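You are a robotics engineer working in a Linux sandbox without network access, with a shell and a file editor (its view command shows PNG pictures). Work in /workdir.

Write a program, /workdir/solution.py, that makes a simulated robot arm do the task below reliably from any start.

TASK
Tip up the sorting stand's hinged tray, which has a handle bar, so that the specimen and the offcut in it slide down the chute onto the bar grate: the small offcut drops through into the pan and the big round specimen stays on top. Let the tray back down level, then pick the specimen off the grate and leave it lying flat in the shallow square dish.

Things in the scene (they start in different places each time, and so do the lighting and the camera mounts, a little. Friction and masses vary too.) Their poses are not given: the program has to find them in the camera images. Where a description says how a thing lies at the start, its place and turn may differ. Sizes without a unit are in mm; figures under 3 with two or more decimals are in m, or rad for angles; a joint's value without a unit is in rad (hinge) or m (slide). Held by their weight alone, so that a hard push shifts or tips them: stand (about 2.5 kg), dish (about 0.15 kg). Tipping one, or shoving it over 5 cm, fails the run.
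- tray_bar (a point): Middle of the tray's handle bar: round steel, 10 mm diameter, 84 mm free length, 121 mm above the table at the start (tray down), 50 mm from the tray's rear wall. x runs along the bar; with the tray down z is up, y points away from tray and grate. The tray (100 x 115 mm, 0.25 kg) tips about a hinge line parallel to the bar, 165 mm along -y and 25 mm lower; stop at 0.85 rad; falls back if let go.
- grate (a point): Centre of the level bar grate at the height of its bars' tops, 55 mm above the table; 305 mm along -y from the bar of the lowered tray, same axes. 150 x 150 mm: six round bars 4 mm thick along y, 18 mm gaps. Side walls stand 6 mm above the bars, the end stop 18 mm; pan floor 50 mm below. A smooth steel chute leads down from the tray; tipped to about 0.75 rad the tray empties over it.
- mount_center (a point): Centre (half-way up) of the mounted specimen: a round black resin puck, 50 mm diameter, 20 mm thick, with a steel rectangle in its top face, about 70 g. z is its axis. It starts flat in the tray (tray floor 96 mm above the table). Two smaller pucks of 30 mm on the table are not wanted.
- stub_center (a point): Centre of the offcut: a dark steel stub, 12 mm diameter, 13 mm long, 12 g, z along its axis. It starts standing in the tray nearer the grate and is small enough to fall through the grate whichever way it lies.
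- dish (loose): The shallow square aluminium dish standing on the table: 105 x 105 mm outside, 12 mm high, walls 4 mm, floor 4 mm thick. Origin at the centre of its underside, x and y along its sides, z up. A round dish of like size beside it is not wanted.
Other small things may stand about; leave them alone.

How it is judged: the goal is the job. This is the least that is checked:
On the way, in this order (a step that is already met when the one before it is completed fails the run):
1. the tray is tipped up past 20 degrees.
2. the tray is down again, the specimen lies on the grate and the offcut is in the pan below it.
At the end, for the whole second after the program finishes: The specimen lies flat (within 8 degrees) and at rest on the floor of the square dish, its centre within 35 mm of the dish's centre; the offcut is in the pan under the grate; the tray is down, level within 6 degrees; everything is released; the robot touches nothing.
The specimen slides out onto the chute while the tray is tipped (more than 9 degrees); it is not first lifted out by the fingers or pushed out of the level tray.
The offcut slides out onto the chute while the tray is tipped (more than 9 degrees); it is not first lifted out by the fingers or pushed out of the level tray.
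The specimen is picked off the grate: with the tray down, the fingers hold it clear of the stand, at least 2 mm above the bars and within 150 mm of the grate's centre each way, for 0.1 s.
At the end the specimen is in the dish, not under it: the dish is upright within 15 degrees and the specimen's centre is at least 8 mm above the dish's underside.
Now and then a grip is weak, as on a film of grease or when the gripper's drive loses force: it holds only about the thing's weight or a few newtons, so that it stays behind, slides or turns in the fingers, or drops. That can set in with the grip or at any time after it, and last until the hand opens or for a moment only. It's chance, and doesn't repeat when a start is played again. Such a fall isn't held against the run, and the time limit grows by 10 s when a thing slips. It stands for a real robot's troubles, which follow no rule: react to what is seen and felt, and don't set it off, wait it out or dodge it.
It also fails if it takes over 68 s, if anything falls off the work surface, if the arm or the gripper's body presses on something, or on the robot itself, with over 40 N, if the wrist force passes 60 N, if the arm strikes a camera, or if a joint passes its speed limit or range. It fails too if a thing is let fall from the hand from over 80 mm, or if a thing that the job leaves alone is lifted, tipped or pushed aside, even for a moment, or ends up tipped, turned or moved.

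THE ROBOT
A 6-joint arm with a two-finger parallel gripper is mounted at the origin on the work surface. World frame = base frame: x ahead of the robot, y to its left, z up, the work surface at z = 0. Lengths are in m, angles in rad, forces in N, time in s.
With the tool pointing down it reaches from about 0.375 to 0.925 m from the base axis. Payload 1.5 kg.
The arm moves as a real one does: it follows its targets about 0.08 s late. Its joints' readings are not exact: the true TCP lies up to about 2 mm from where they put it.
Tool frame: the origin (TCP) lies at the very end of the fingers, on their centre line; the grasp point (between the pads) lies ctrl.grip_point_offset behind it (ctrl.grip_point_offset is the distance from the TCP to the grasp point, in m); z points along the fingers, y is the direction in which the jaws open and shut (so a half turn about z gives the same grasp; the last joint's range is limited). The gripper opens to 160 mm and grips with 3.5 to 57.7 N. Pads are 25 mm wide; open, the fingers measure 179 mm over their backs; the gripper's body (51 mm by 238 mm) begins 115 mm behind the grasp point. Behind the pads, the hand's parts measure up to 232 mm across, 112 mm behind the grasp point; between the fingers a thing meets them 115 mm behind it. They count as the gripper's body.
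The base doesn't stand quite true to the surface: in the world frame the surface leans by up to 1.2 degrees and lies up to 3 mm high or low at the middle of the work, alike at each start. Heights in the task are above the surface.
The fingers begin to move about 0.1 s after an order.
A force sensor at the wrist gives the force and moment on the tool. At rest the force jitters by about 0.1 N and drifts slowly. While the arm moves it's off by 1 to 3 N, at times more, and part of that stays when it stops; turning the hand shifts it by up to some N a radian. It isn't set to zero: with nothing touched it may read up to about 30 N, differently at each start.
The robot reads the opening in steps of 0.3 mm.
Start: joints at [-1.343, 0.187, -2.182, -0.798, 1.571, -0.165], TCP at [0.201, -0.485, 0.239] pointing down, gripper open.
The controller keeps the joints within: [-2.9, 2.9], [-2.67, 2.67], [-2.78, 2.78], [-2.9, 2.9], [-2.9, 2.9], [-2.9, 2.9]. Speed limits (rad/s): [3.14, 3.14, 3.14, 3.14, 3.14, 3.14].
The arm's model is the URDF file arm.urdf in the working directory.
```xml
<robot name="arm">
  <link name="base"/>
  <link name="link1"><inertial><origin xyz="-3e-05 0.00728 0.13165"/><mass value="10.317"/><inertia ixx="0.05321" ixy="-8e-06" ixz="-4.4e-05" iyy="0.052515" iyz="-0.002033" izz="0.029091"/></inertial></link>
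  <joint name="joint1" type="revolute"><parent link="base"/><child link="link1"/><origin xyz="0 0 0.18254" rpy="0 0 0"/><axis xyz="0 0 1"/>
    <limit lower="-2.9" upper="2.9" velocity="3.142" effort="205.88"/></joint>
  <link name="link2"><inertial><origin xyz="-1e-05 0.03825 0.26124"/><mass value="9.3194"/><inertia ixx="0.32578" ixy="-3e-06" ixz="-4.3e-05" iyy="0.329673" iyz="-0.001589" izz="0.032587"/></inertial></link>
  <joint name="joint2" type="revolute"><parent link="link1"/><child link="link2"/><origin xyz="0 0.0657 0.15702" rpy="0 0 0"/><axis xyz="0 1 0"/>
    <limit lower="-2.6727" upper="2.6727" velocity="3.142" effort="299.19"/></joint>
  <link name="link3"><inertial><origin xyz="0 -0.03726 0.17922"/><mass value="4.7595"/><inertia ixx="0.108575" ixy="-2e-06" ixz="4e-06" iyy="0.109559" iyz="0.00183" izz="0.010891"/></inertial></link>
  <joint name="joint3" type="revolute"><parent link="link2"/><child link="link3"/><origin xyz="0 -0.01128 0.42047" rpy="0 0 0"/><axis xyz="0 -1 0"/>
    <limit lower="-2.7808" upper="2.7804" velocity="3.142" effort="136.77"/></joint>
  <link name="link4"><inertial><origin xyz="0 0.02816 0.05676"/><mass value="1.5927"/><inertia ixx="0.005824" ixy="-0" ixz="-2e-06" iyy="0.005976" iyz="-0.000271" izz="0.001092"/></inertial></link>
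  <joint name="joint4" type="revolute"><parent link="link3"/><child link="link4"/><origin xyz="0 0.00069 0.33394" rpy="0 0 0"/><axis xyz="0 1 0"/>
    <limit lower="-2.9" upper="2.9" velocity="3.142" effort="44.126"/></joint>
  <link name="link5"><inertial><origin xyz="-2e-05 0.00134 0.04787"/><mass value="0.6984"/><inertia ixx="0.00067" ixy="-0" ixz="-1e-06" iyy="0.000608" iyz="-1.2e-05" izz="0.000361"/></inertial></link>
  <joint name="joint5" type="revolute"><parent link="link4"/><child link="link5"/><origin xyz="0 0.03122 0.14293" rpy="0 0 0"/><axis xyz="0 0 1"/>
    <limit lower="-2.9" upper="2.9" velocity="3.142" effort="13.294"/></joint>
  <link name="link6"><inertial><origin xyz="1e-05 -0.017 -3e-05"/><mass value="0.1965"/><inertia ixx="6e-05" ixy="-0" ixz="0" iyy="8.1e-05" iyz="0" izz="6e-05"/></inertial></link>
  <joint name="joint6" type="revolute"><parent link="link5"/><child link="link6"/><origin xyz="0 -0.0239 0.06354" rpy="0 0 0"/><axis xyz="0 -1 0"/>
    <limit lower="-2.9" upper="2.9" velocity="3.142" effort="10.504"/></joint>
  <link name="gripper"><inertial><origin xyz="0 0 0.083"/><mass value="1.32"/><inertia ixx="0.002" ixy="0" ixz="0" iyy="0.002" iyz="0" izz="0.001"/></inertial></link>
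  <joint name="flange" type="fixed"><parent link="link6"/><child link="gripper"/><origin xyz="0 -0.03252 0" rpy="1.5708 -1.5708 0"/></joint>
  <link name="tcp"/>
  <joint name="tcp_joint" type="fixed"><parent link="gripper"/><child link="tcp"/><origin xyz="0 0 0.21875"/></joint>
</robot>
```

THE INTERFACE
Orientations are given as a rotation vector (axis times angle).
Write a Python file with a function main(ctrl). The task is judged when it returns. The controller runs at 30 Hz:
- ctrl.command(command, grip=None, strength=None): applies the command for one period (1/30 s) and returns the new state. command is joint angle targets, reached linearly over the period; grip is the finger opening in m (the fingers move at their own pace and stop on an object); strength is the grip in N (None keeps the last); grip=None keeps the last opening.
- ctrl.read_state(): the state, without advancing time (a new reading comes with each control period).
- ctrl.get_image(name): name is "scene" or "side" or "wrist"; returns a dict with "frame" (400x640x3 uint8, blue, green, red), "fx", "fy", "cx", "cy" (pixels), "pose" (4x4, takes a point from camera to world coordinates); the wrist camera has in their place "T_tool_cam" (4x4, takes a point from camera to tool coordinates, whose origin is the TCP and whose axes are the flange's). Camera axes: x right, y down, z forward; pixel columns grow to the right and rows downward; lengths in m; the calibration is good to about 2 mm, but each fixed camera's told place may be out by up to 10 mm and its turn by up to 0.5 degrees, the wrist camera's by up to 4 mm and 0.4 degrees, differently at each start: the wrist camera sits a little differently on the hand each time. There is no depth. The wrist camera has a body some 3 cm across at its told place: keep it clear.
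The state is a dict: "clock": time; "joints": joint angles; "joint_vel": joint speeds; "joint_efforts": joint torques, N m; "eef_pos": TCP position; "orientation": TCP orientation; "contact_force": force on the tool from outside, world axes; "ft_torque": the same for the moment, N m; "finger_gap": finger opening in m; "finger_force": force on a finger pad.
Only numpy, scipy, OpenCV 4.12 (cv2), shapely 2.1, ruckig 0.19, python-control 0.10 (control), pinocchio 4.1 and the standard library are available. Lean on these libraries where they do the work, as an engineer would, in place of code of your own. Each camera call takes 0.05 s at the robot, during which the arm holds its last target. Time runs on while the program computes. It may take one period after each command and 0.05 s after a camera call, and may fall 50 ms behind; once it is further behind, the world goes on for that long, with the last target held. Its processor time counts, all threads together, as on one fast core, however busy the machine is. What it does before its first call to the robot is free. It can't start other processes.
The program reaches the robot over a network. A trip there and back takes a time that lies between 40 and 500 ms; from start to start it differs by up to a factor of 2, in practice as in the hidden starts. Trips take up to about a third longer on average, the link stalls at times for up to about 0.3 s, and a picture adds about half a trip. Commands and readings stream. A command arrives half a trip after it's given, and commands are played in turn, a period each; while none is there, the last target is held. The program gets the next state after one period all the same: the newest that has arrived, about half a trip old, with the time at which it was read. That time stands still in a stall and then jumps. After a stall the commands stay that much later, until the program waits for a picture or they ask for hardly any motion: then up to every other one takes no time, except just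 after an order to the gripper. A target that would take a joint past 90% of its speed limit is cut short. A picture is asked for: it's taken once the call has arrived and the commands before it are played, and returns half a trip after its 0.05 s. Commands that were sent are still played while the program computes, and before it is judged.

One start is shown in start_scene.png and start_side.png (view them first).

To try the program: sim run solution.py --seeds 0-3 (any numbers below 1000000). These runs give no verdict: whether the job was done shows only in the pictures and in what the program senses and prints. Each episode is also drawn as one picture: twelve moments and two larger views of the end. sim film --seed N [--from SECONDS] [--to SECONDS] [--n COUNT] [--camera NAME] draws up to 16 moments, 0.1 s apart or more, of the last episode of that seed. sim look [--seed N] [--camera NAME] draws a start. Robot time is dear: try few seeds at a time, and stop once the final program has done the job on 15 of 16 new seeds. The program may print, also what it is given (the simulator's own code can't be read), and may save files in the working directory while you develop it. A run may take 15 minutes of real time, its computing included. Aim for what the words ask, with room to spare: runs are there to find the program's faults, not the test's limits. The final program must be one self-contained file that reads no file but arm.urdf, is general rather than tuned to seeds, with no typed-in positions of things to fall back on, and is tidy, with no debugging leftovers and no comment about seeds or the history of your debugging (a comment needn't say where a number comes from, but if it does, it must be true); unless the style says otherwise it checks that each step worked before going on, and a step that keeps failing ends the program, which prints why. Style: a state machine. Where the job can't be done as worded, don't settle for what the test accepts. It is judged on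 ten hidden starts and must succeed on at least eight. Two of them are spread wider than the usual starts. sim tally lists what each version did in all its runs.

View /workdir/start_scene.png

View /workdir/start_side.png

```bash
cd /workdir; ls -la; cat arm.urdf | head -50; sim --help; sim run --help; sim look --help; sim film --help; nproc; python --version
```

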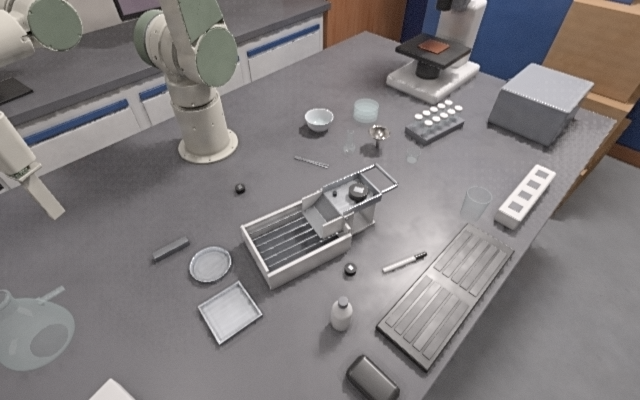

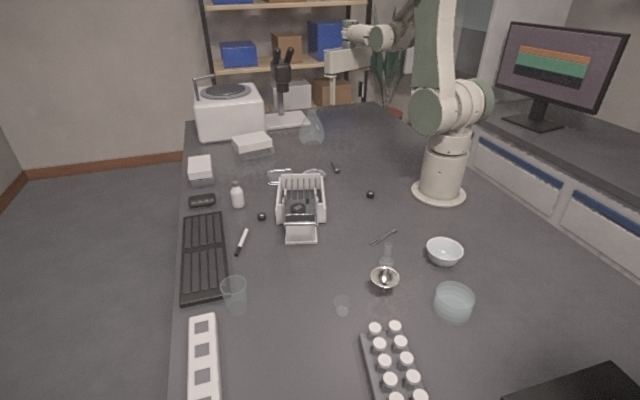

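```text
total 668
drwxr-xr-x  3 agent agent   4096 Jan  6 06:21 .
drwxr-xr-x 23 root  root    4096 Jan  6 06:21 ..
-rw-r--r--  1 agent agent   3054 Jan  1  1970 arm.urdf
drwxr-xr-x  2 agent agent   4096 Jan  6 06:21 pics
-rw-r--r--  1 agent agent 347513 Jan  1  1970 start_scene.png
-rw-r--r--  1 agent agent 317109 Jan  1  1970 start_side.png
<robot name="arm">
  <link name="base"/>
  <link name="link1"><inertial><origin xyz="-3e-05 0.00728 0.13165"/><mass value="10.317"/><inertia ixx="0.05321" ixy="-8e-06" ixz="-4.4e-05" iyy="0.052515" iyz="-0.002033" izz="0.029091"/></inertial></link>
  <joint name="joint1" type="revolute"><parent link="base"/><child link="link1"/><origin xyz="0 0 0.18254" rpy="0 0 0"/><axis xyz="0 0 1"/>
    <limit lower="-2.9" upper="2.9" velocity="3.142" effort="205.88"/></joint>
  <link name="link2"><inertial><origin xyz="-1e-05 0.03825 0.26124"/><mass value="9.3194"/><inertia ixx="0.32578" ixy="-3e-06" ixz="-4.3e-05" iyy="0.329673" iyz="-0.001589" izz="0.032587"/></inertial></link>
  <joint name="joint2" type="revolute"><parent link="link1"/><child link="link2"/><origin xyz="0 0.0657 0.15702" rpy="0 0 0"/><axis xyz="0 1 0"/>
    <limit lower="-2.6727" upper="2.6727" velocity="3.142" effort="299.19"/></joint>
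  <link name="link3"><inertial><origin xyz="0 -0.03726 0.17922"/><mass value="4.7595"/><inertia ixx="0.108575" ixy="-2e-06" ixz="4e-06" iyy="0.109559" iyz="0.00183" izz="0.010891"/></inertial></link>
  <joint name="joint3" type="revolute"><parent link="link2"/><child link="link3"/><origin xyz="0 -0.01128 0.42047" rpy="0 0 0"/><axis xyz="0 -1 0"/>
    <limit lower="-2.7808" upper="2.7804" velocity="3.142" effort="136.77"/></joint>
  <link name="link4"><inertial><origin xyz="0 0.02816 0.05676"/><mass value="1.5927"/><inertia ixx="0.005824" ixy="-0" ixz="-2e-06" iyy="0.005976" iyz="-0.000271" izz="0.001092"/></inertial></link>
  <joint name="joint4" type="revolute"><parent link="link3"/><child link="link4"/><origin xyz="0 0.00069 0.33394" rpy="0 0 0"/><axis xyz="0 1 0"/>
    <limit lower="-2.9" upper="2.9" velocity="3.142" effort="44.126"/></joint>
  <link name="link5"><inertial><origin xyz="-2e-05 0.00134 0.04787"/><mass value="0.6984"/><inertia ixx="0.00067" ixy="-0" ixz="-1e-06" iyy="0.000608" iyz="-1.2e-05" izz="0.000361"/></inertial></link>
  <joint name="joint5" type="revolute"><parent link="link4"/><child link="link5"/><origin xyz="0 0.03122 0.14293" rpy="0 0 0"/><axis xyz="0 0 1"/>
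    <limit lower="-2.9" upper="2.9" velocity="3.142" effort="13.294"/></joint>
  <link name="link6"><inertial><origin xyz="1e-05 -0.017 -3e-05"/><mass value="0.1965"/><inertia ixx="6e-05" ixy="-0" ixz="0" iyy="8.1e-05" iyz="0" izz="6e-05"/></inertial></link>
  <joint name="joint6" type="revolute"><parent link="link5"/><child link="link6"/><origin xyz="0 -0.0239 0.06354" rpy="0 0 0"/><axis xyz="0 -1 0"/>
    <limit lower="-2.9" upper="2.9" velocity="3.142" effort="10.504"/></joint>
  <link name="gripper"><inertial><origin xyz="0 0 0.083"/><mass value="1.32"/><inertia ixx="0.002" ixy="0" ixz="0" iyy="0.002" iyz="0" izz="0.001"/></inertial></link>
  <joint name="flange" type="fixed"><parent link="link6"/><child link="gripper"/><origin xyz="0 -0.03252 0" rpy="1.5708 -1.5708 0"/></joint>
  <link name="tcp"/>
  <joint name="tcp_joint" type="fixed"><parent link="gripper"/><child link="tcp"/><origin xyz="0 0 0.21875"/></joint>
</robot>usage: sim [-h] {run,look,film,tally} ...

positional arguments:
  {run,look,film,tally}

options:
  -h, --help            show this help message and exit
usage: sim run [-h] [--seeds SEEDS] [--film] program

positional arguments:
  program

options:
  -h, --help     show this help message and exit
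  --seeds SEEDS
  --film
usage: sim look [-h] [--seed SEED] [--camera CAMERA]

options:
  -h, --help       show this help message and exit
  --seed SEED
  --camera CAMERA
usage: sim film [-h] [--seed SEED] [--from START] [--to STOP] [--n N]
                [--camera CAMERA]

options:
  -h, --help       show this help message and exit
  --seed SEED
  --from START
  --to STOP
  --n N
  --camera CAMERA
4
Python 3.13.15
```

```bash
cd /workdir; for s in 0 1 2 3 4 5 6 7; do sim look --seed $s; done; sim look --seed 0 --camera wrist; ls pics; sim tally
```

```text
picture: /workdir/pics/look_1.png
picture: /workdir/pics/look_2.png
picture: /workdir/pics/look_3.png
picture: /workdir/pics/look_4.png
picture: /workdir/pics/look_5.png
picture: /workdir/pics/look_6.png
picture: /workdir/pics/look_7.png
picture: /workdir/pics/look_8.png
picture: /workdir/pics/look_9.png
look_1.png
look_2.png
look_3.png
look_4.png
look_5.png
look_6.png
look_7.png
look_8.png
look_9.png
no runs yet
```

```bash
cd /workdir; python -c "
import cv2,numpy as np
im=[cv2.imread(f'pics/look_{i}.png') for i in range(1,10)]
print([i.shape for i in im])
cv2.imwrite('m.png',np.vstack([np.hstack(im[i:i+3]) for i in (0,3,6)]))
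"
```

View /workdir/m.png

```text
[(400, 640, 3), (400, 640, 3), (400, 640, 3), (400, 640, 3), (400, 640, 3), (400, 640, 3), (400, 640, 3), (400, 640, 3), (400, 640, 3)]
```

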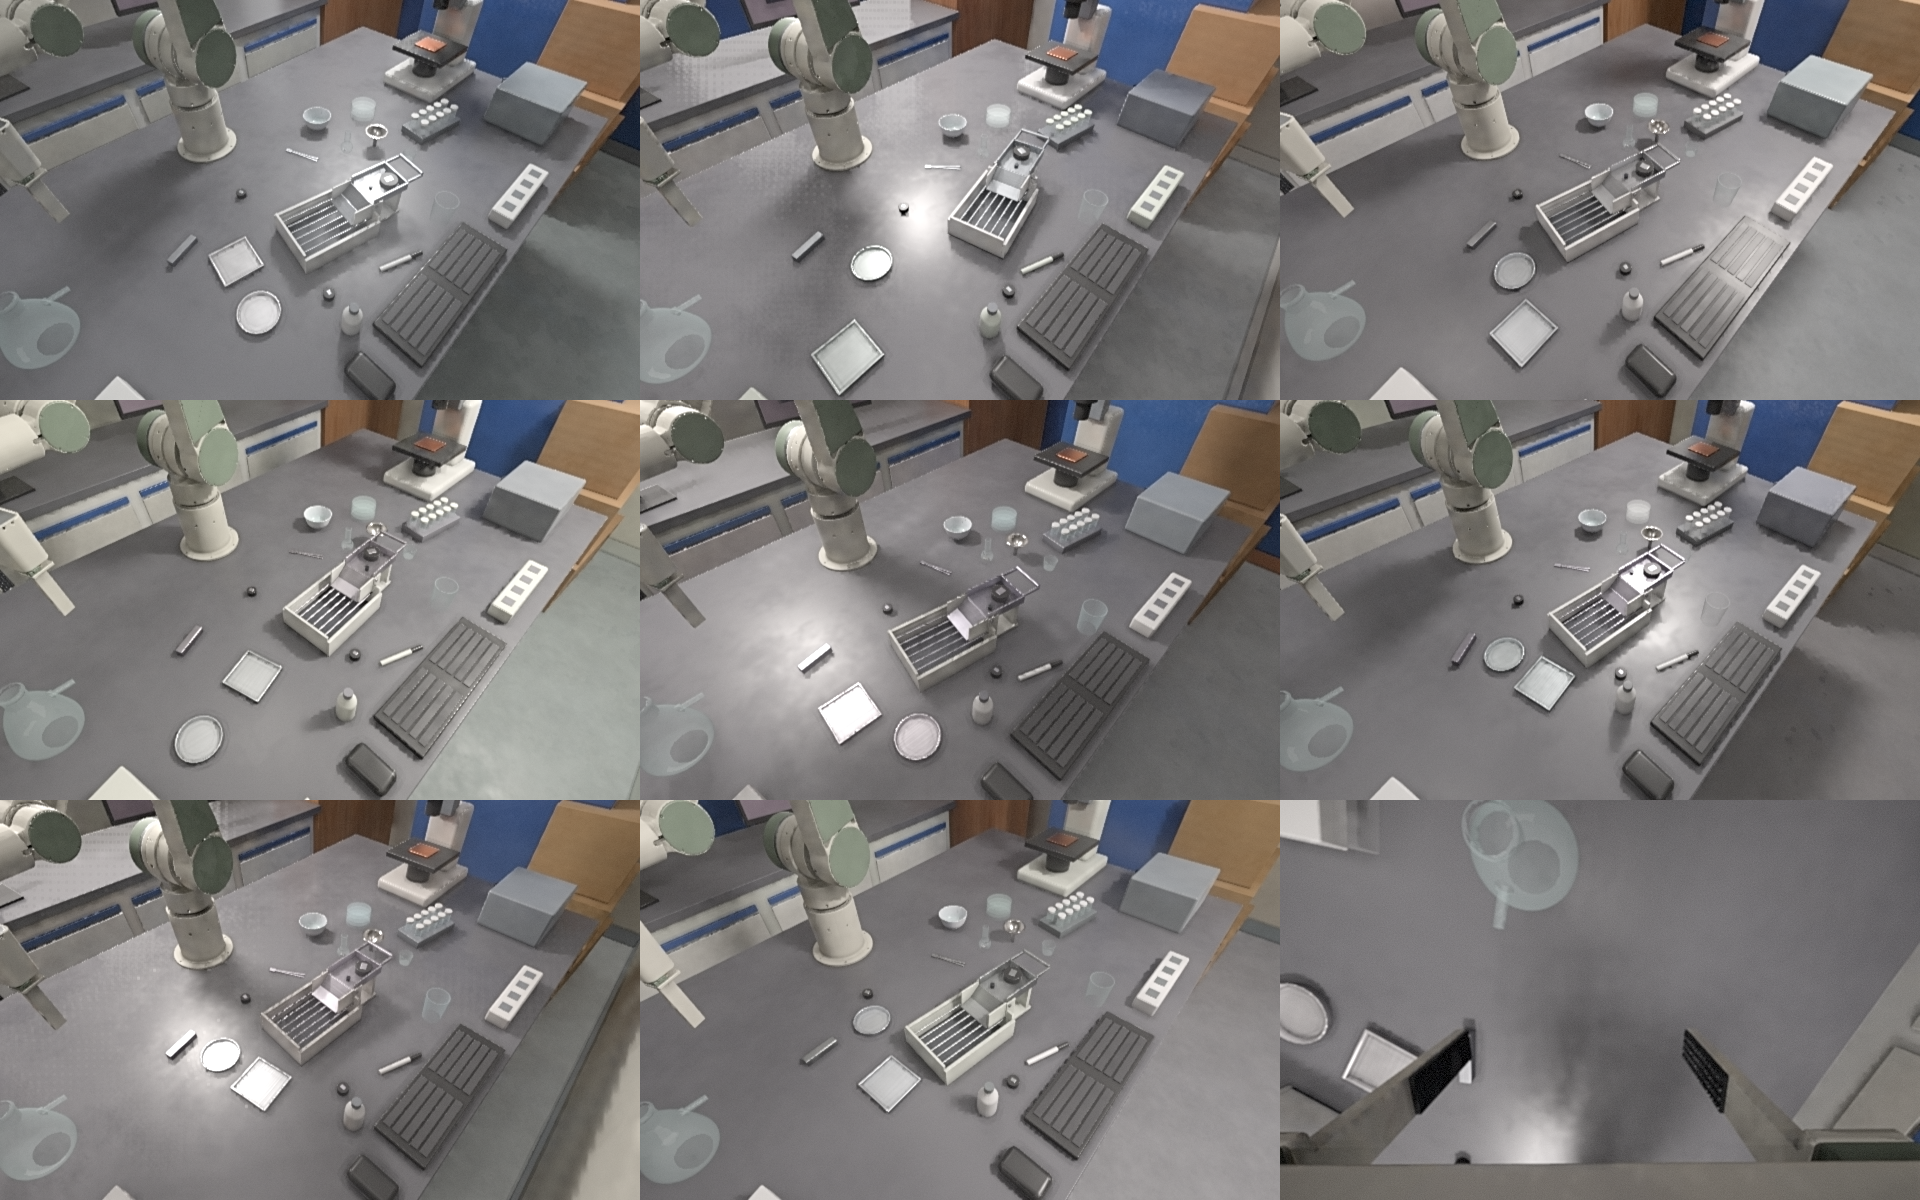

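```bash
cd /workdir; mkdir -p dev data; cat > dev/p0.py <<'E'
import numpy as np, pickle, time
def main(ctrl):
    np.set_printoptions(precision=4,suppress=True)
    print([a for a in dir(ctrl) if not a.startswith('_')], ctrl.grip_point_offset)
    s=ctrl.read_state(); print(s)
    out={}
    for n in ('scene','side','wrist'):
        im=ctrl.get_image(n); out[n]=im
        print(n,{k:v for k,v in im.items() if k!='frame'}, ctrl.read_state()['clock'])
    pickle.dump(out,open('/workdir/data/p0.pkl','wb'))
    q=s['joints']
    for i in range(10): print(ctrl.command(q)['clock'], time.time(), time.process_time())
E
sim run dev/p0.py --seeds 0; ls data pics
```

```text
seed 0: ran (2.3 s)
  peaks (forces smoothed over 0.04 s; joint_speed as a share of its limit): {'wrist_N': 1.5, 'joint_speed': 0.02}
  printed:
    ['Unreachable', 'command', 'get_image', 'grip_point_offset', 'read_state'] 0.0115
    {'clock': 0.0, 'joints': array([-1.3432,  0.1925, -2.1816, -0.7919,  1.5708, -0.1652]), 'joint_vel': array([ 0.0005, -0.0003, -0.0003, -0.0017, -0.0016,  0.0002]), 'joint_efforts': array([  0.1221, -31.7564,  21.6584,  -4.981 ,  -0.0041,   0.0043]), 'eef_pos': array([ 0.2004, -0.4829,  0.2345]), 'orientation': array([-2.6057,  1.7409,  0.0129]), 'contact_force': array([  4.7768,   9.2572, -15.5106]), 'ft_torque': array([ 0.2922, -0.0181,  0.08  ]), 'finger_force': 0.0, 'finger_gap': 0.159929}
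    scene {'fx': 344.05996596979804, 'fy': 344.05996596979804, 'cx': 315.50415743863005, 'cy': 195.24735135635234, 'pose': array([[ 0.7151,  0.5124, -0.4756,  0.9244],
           [ 0.6991, -0.5243,  0.4862, -0.4097],
           [-0.0002, -0.6801, -0.7331,  0.7672],
           [ 0.    ,  0.    ,  0.    ,  1.    ]])} 0.1417
    side {'fx': 353.3435392535269, 'fy': 353.3435392535269, 'cx': 313.7946274270036, 'cy': 198.30373896571683, 'pose': array([[-0.9652,  0.1155, -0.2347,  0.7699],
           [ 0.2601,  0.518 , -0.8148,  0.9566],
           [ 0.0275, -0.8475, -0.53  ,  0.6954],
           [ 0.    ,  0.    ,  0.    ,  1.    ]])} 0.375
    wrist {'fx': 281.073229290031, 'fy': 281.073229290031, 'cx': 314.40908811114264, 'cy': 201.65460068873256, 'T_tool_cam': array([[ 0.0009, -0.9641, -0.2657,  0.0847],
           [ 1.    ,  0.0011, -0.0006,  0.0149],
           [ 0.0009, -0.2657,  0.9641, -0.1984],
           [ 0.    ,  0.    ,  0.    ,  1.    ]])} 0.55
    0.5833 1799216608.328421 0.903809746
    0.625 1799216608.3926253 0.905155908
    0.6583 1799216608.453647 0.906513297
    0.6833 1799216608.5141094 0.908188209
    0.7167 1799216608.5747685 0.909434891
    0.7167 1799216608.6380005 0.910795902
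    0.7917 1799216608.7005928 0.912083002
    0.8167 1799216608.7639394 0.913587033
    0.8583 1799216608.830879 0.915436465
    0.8833 1799216608.8863142 0.917456465
seed 0 drawn, picture: /workdir/pics/film_1_0.png
1 run
data:
p0.pkl

pics:
film_1_0.png
look_1.png
look_2.png
look_3.png
look_4.png
look_5.png
look_6.png
look_7.png
look_8.png
look_9.png
```

```bash
cd /workdir; cat > dev/ortho.py <<'E'
import numpy as np, cv2, pickle
d=pickle.load(open('data/p0.pkl','rb'))['scene']
def ortho(im,T,z,x0=0.2,x1=1.0,y0=-0.6,y1=0.5,r=0.002):
    X,Y=np.meshgrid(np.arange(x0,x1,r),np.arange(y0,y1,r),indexing='ij')
    P=np.stack([X,Y,X*0+z],-1); C=(P-T[:3,3])@T[:3,:3]
    return cv2.remap(im['frame'],(C[...,0]/C[...,2]*im['fx']+im['cx']).astype('f4'),(C[...,1]/C[...,2]*im['fy']+im['cy']).astype('f4'),cv2.INTER_CUBIC)
o=[]
for i in range(1,9):
    d['frame']=cv2.imread(f'pics/look_{i}.png')
    a=ortho(d,d['pose'],0.06)
    for k in range(0,400,50): a[k,:]//=2
    for k in range(0,550,50): a[:,k]//=2
    o.append(a)
o.append(o[0]*0)
cv2.imwrite('m.png',np.vstack([np.hstack(o[i:i+3]) for i in (0,3,6)]))
E
python dev/ortho.py
```

View /workdir/m.png

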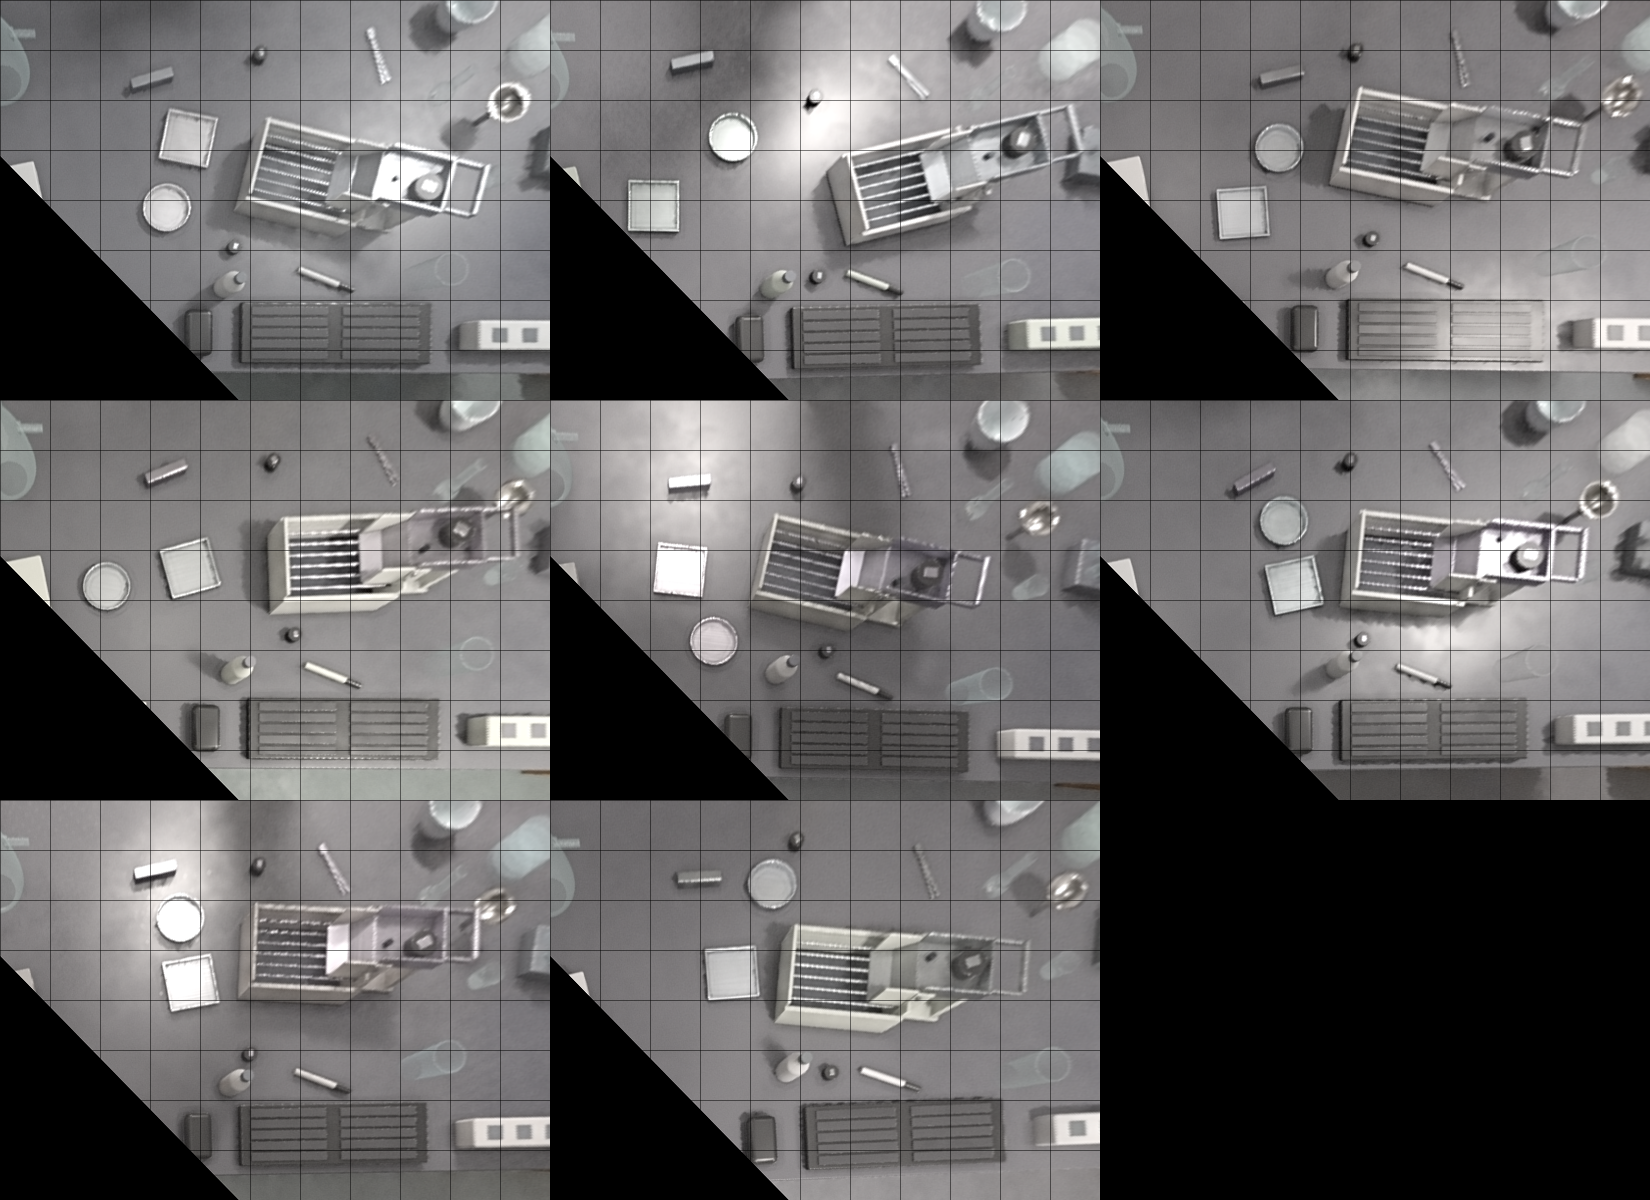

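```bash
cd /workdir; cat > dev/p1.py <<'E'
import numpy as np, pickle, time, pinocchio as pin
from scipy.spatial.transform import Rotation as Rot
model=pin.buildModelFromUrdf('arm.urdf'); data=model.createData(); F=model.getFrameId('tcp')
def fk(q):
    pin.framesForwardKinematics(model,data,np.asarray(q,float)); return data.oMf[F].homogeneous.copy()
def ik(T,q):
    q=np.array(q,float)
    for i in range(100):
        C=fk(q); e=np.r_[T[:3,3]-C[:3,3],pin.log3(T[:3,:3]@C[:3,:3].T)]
        if np.linalg.norm(e)<1e-6:break
        J=pin.computeFrameJacobian(model,data,q,F,pin.LOCAL_WORLD_ALIGNED)
        d=np.linalg.solve(J.T@J+1e-5*np.eye(6),J.T@e); q+=d*min(1,0.3/abs(d).max())
    return q
def down(p,yaw,tilt=0):
    T=np.eye(4); T[:3,:3]=Rot.from_euler('z',yaw).as_matrix()@np.diag([1,-1,-1.])@Rot.from_euler('y',tilt).as_matrix(); T[:3,3]=p; return T
def main(ctrl):
    np.set_printoptions(precision=4,suppress=True)
    s=ctrl.read_state(); q=s['joints']; out=[]
    print(fk(q)[:3,3],s['eef_pos'])
    for n in('scene','side'): out.append((n,ctrl.get_image(n),s))
    for p,yaw,tilt,g in [((0.45,-0.25,0.32),0,0,.16),((0.5,-0.0,0.38),0,0,.16),((0.5,0.15,0.3),0,0,.16),((0.5,0.3,0.2),0,0,.16),((0.5,0.15,0.2),0,0,.16),((0.5,0.0,0.17),0,0,.16),((0.55,0.1,0.22),1.57,0,.16),((0.55,0.3,0.22),1.57,0,.16),((0.62,0.2,0.22),0,-.4,.08),((0.38,0.2,0.22),0,.6,.01)]:
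        q1=ik(down(p,yaw,tilt),q); n=int(30*max(1.2,abs(q1-q).max()*1.1))
        for i in range(1,n+1):
            u=i/n; u=u**3*(10-15*u+6*u*u); ctrl.command(q+(q1-q)*u,grip=g)
        q=q1
        for i in range(10): s=ctrl.command(q)
        im=ctrl.get_image('wrist'); s=ctrl.command(q); out.append(('wrist',im,s))
        print(s['clock'],q,s['joints']-q,s['eef_pos']-p,s['contact_force'],s['finger_gap'])
    import os
    k=len([f for f in os.listdir('data') if f.startswith('p1_')])
    pickle.dump(out,open(f'data/p1_{k}.pkl','wb'))
E
sim run dev/p1.py --seeds 0; python -c "
import pickle,cv2,numpy as np
o=pickle.load(open('data/p1_0.pkl','rb'))
im=[x[1]['frame'] for x in o]
cv2.imwrite('m.png',np.vstack([np.hstack(im[i:i+3]) for i in (0,3,6,9)]))"
```

View /workdir/m.png

```text
seed 0: stopped at 18.20 s: the force at the wrist passed 60 N (18.2 s)
  peaks (forces smoothed over 0.04 s; joint_speed as a share of its limit): {'wrist_N': 63.69, 'joint_speed': 0.55}
  printed:
    [ 0.2004 -0.4829  0.2345] [ 0.2004 -0.4829  0.2345]
    2.1583 [-0.6756  0.0251 -2.0616 -0.5159  1.5708 -0.6756] [-0.0009 -0.0001 -0.0002  0.0007 -0.0001 -0.    ] [-0.0005 -0.0003 -0.0002] [  2.5007   8.5724 -15.8596] 0.159929
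    3.9167 [-0.1735 -0.0748 -1.9613 -0.3157  1.5708 -0.1735] [-0.0004 -0.0003 -0.0002 -0.     -0.0001  0.    ] [-0.0001 -0.0002  0.0001] [  2.4622   8.26   -15.832 ] 0.159929
    5.6833 [ 0.1253  0.0704 -2.0833 -0.5829  1.5708  0.1253] [ 0.0002  0.0002  0.0002 -0.0002 -0.      0.0001] [ 0.0001  0.0001 -0.    ] [  2.5884   8.2868 -15.4728] 0.159929
    7.45 [ 0.3918  0.3773 -2.0637 -0.8702  1.5708  0.3918] [ 0.0001 -0.0003  0.0005 -0.0003  0.      0.0001] [0.0003 0.0002 0.0005] [  2.5691   8.4026 -15.6467] 0.159929
    9.225 [ 0.1253  0.2685 -2.2428 -0.9406  1.5708  0.1253] [-0.     -0.0004  0.0002 -0.      0.     -0.0001] [0.0002 0.     0.0003] [  2.3791   8.3712 -15.6453] 0.159929
    10.975 [-0.1735  0.3114 -2.3401 -1.0807  1.5708 -0.1735] [-0.0002  0.      0.0001 -0.     -0.0001 -0.0001] [ 0.0001 -0.0001  0.0001] [  2.5479   8.3085 -15.521 ] 0.159929
    13.0583 [ 0.0248  0.2922 -2.1113 -0.8327  1.5708 -1.5452] [ 0.0004  0.0001 -0.0003 -0.0001  0.0001 -0.0001] [-0.0002  0.0002 -0.0002] [  3.2614   5.2792 -15.629 ] 0.159929
    14.825 [ 0.3611  0.418  -1.907  -0.7542  1.5708 -1.2089] [-0.0001  0.0005 -0.0003  0.0001 -0.0002  0.0001] [-0.0001 -0.0002 -0.0004] [  3.1287   5.3272 -15.5548] 0.159929
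    16.8583 [ 0.1537  0.6341 -1.3211  0.0113  1.6304  0.1417] [-0.0006  0.0003 -0.0003 -0.0002 -0.      0.0001] [ 0.     -0.0004 -0.0003] [  2.6808   8.4676 -14.8509] 0.080135
seed 0 drawn, picture: /workdir/pics/film_2_0.png
1 run
Traceback (most recent call last):
  File "<string>", line 3, in <module>
    o=pickle.load(open('data/p1_0.pkl','rb'))
                  ~~~~^^^^^^^^^^^^^^^^^^^^^^
FileNotFoundError: [Errno 2] No such file or directory: 'data/p1_0.pkl'
```

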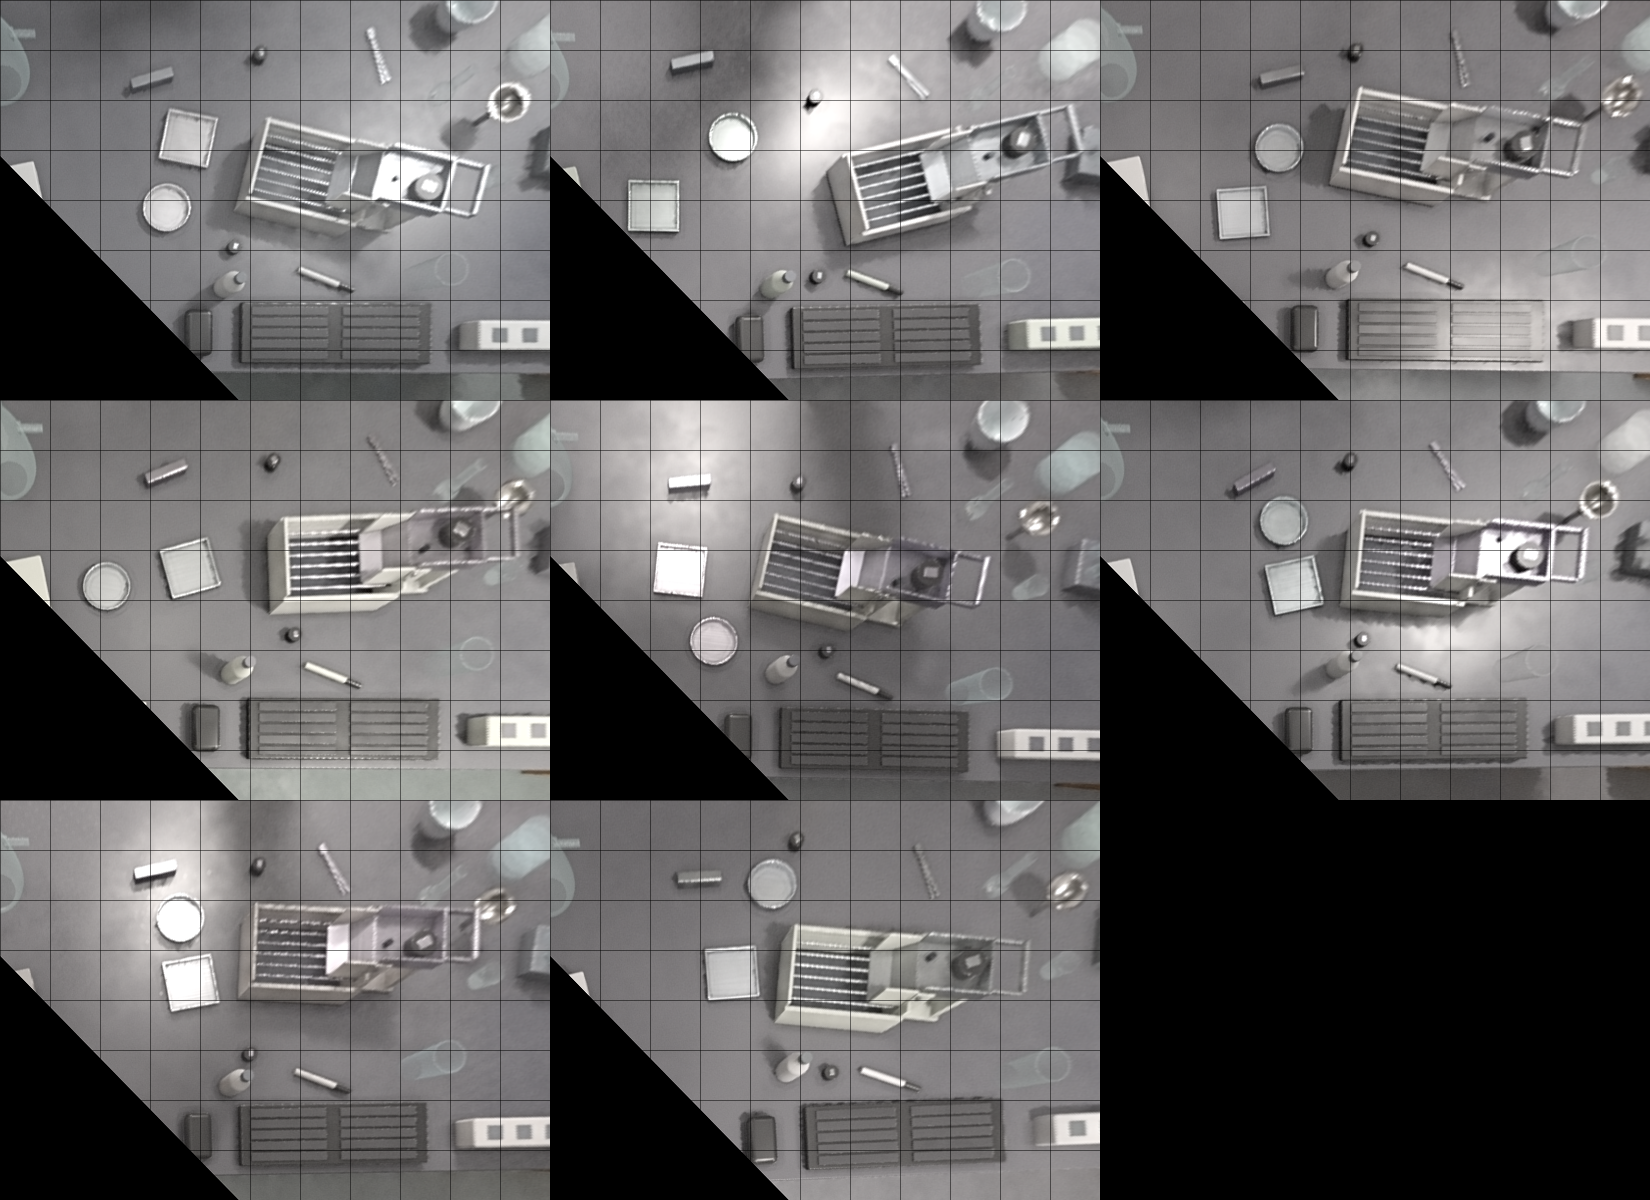

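View /workdir/pics/film_2_0.png

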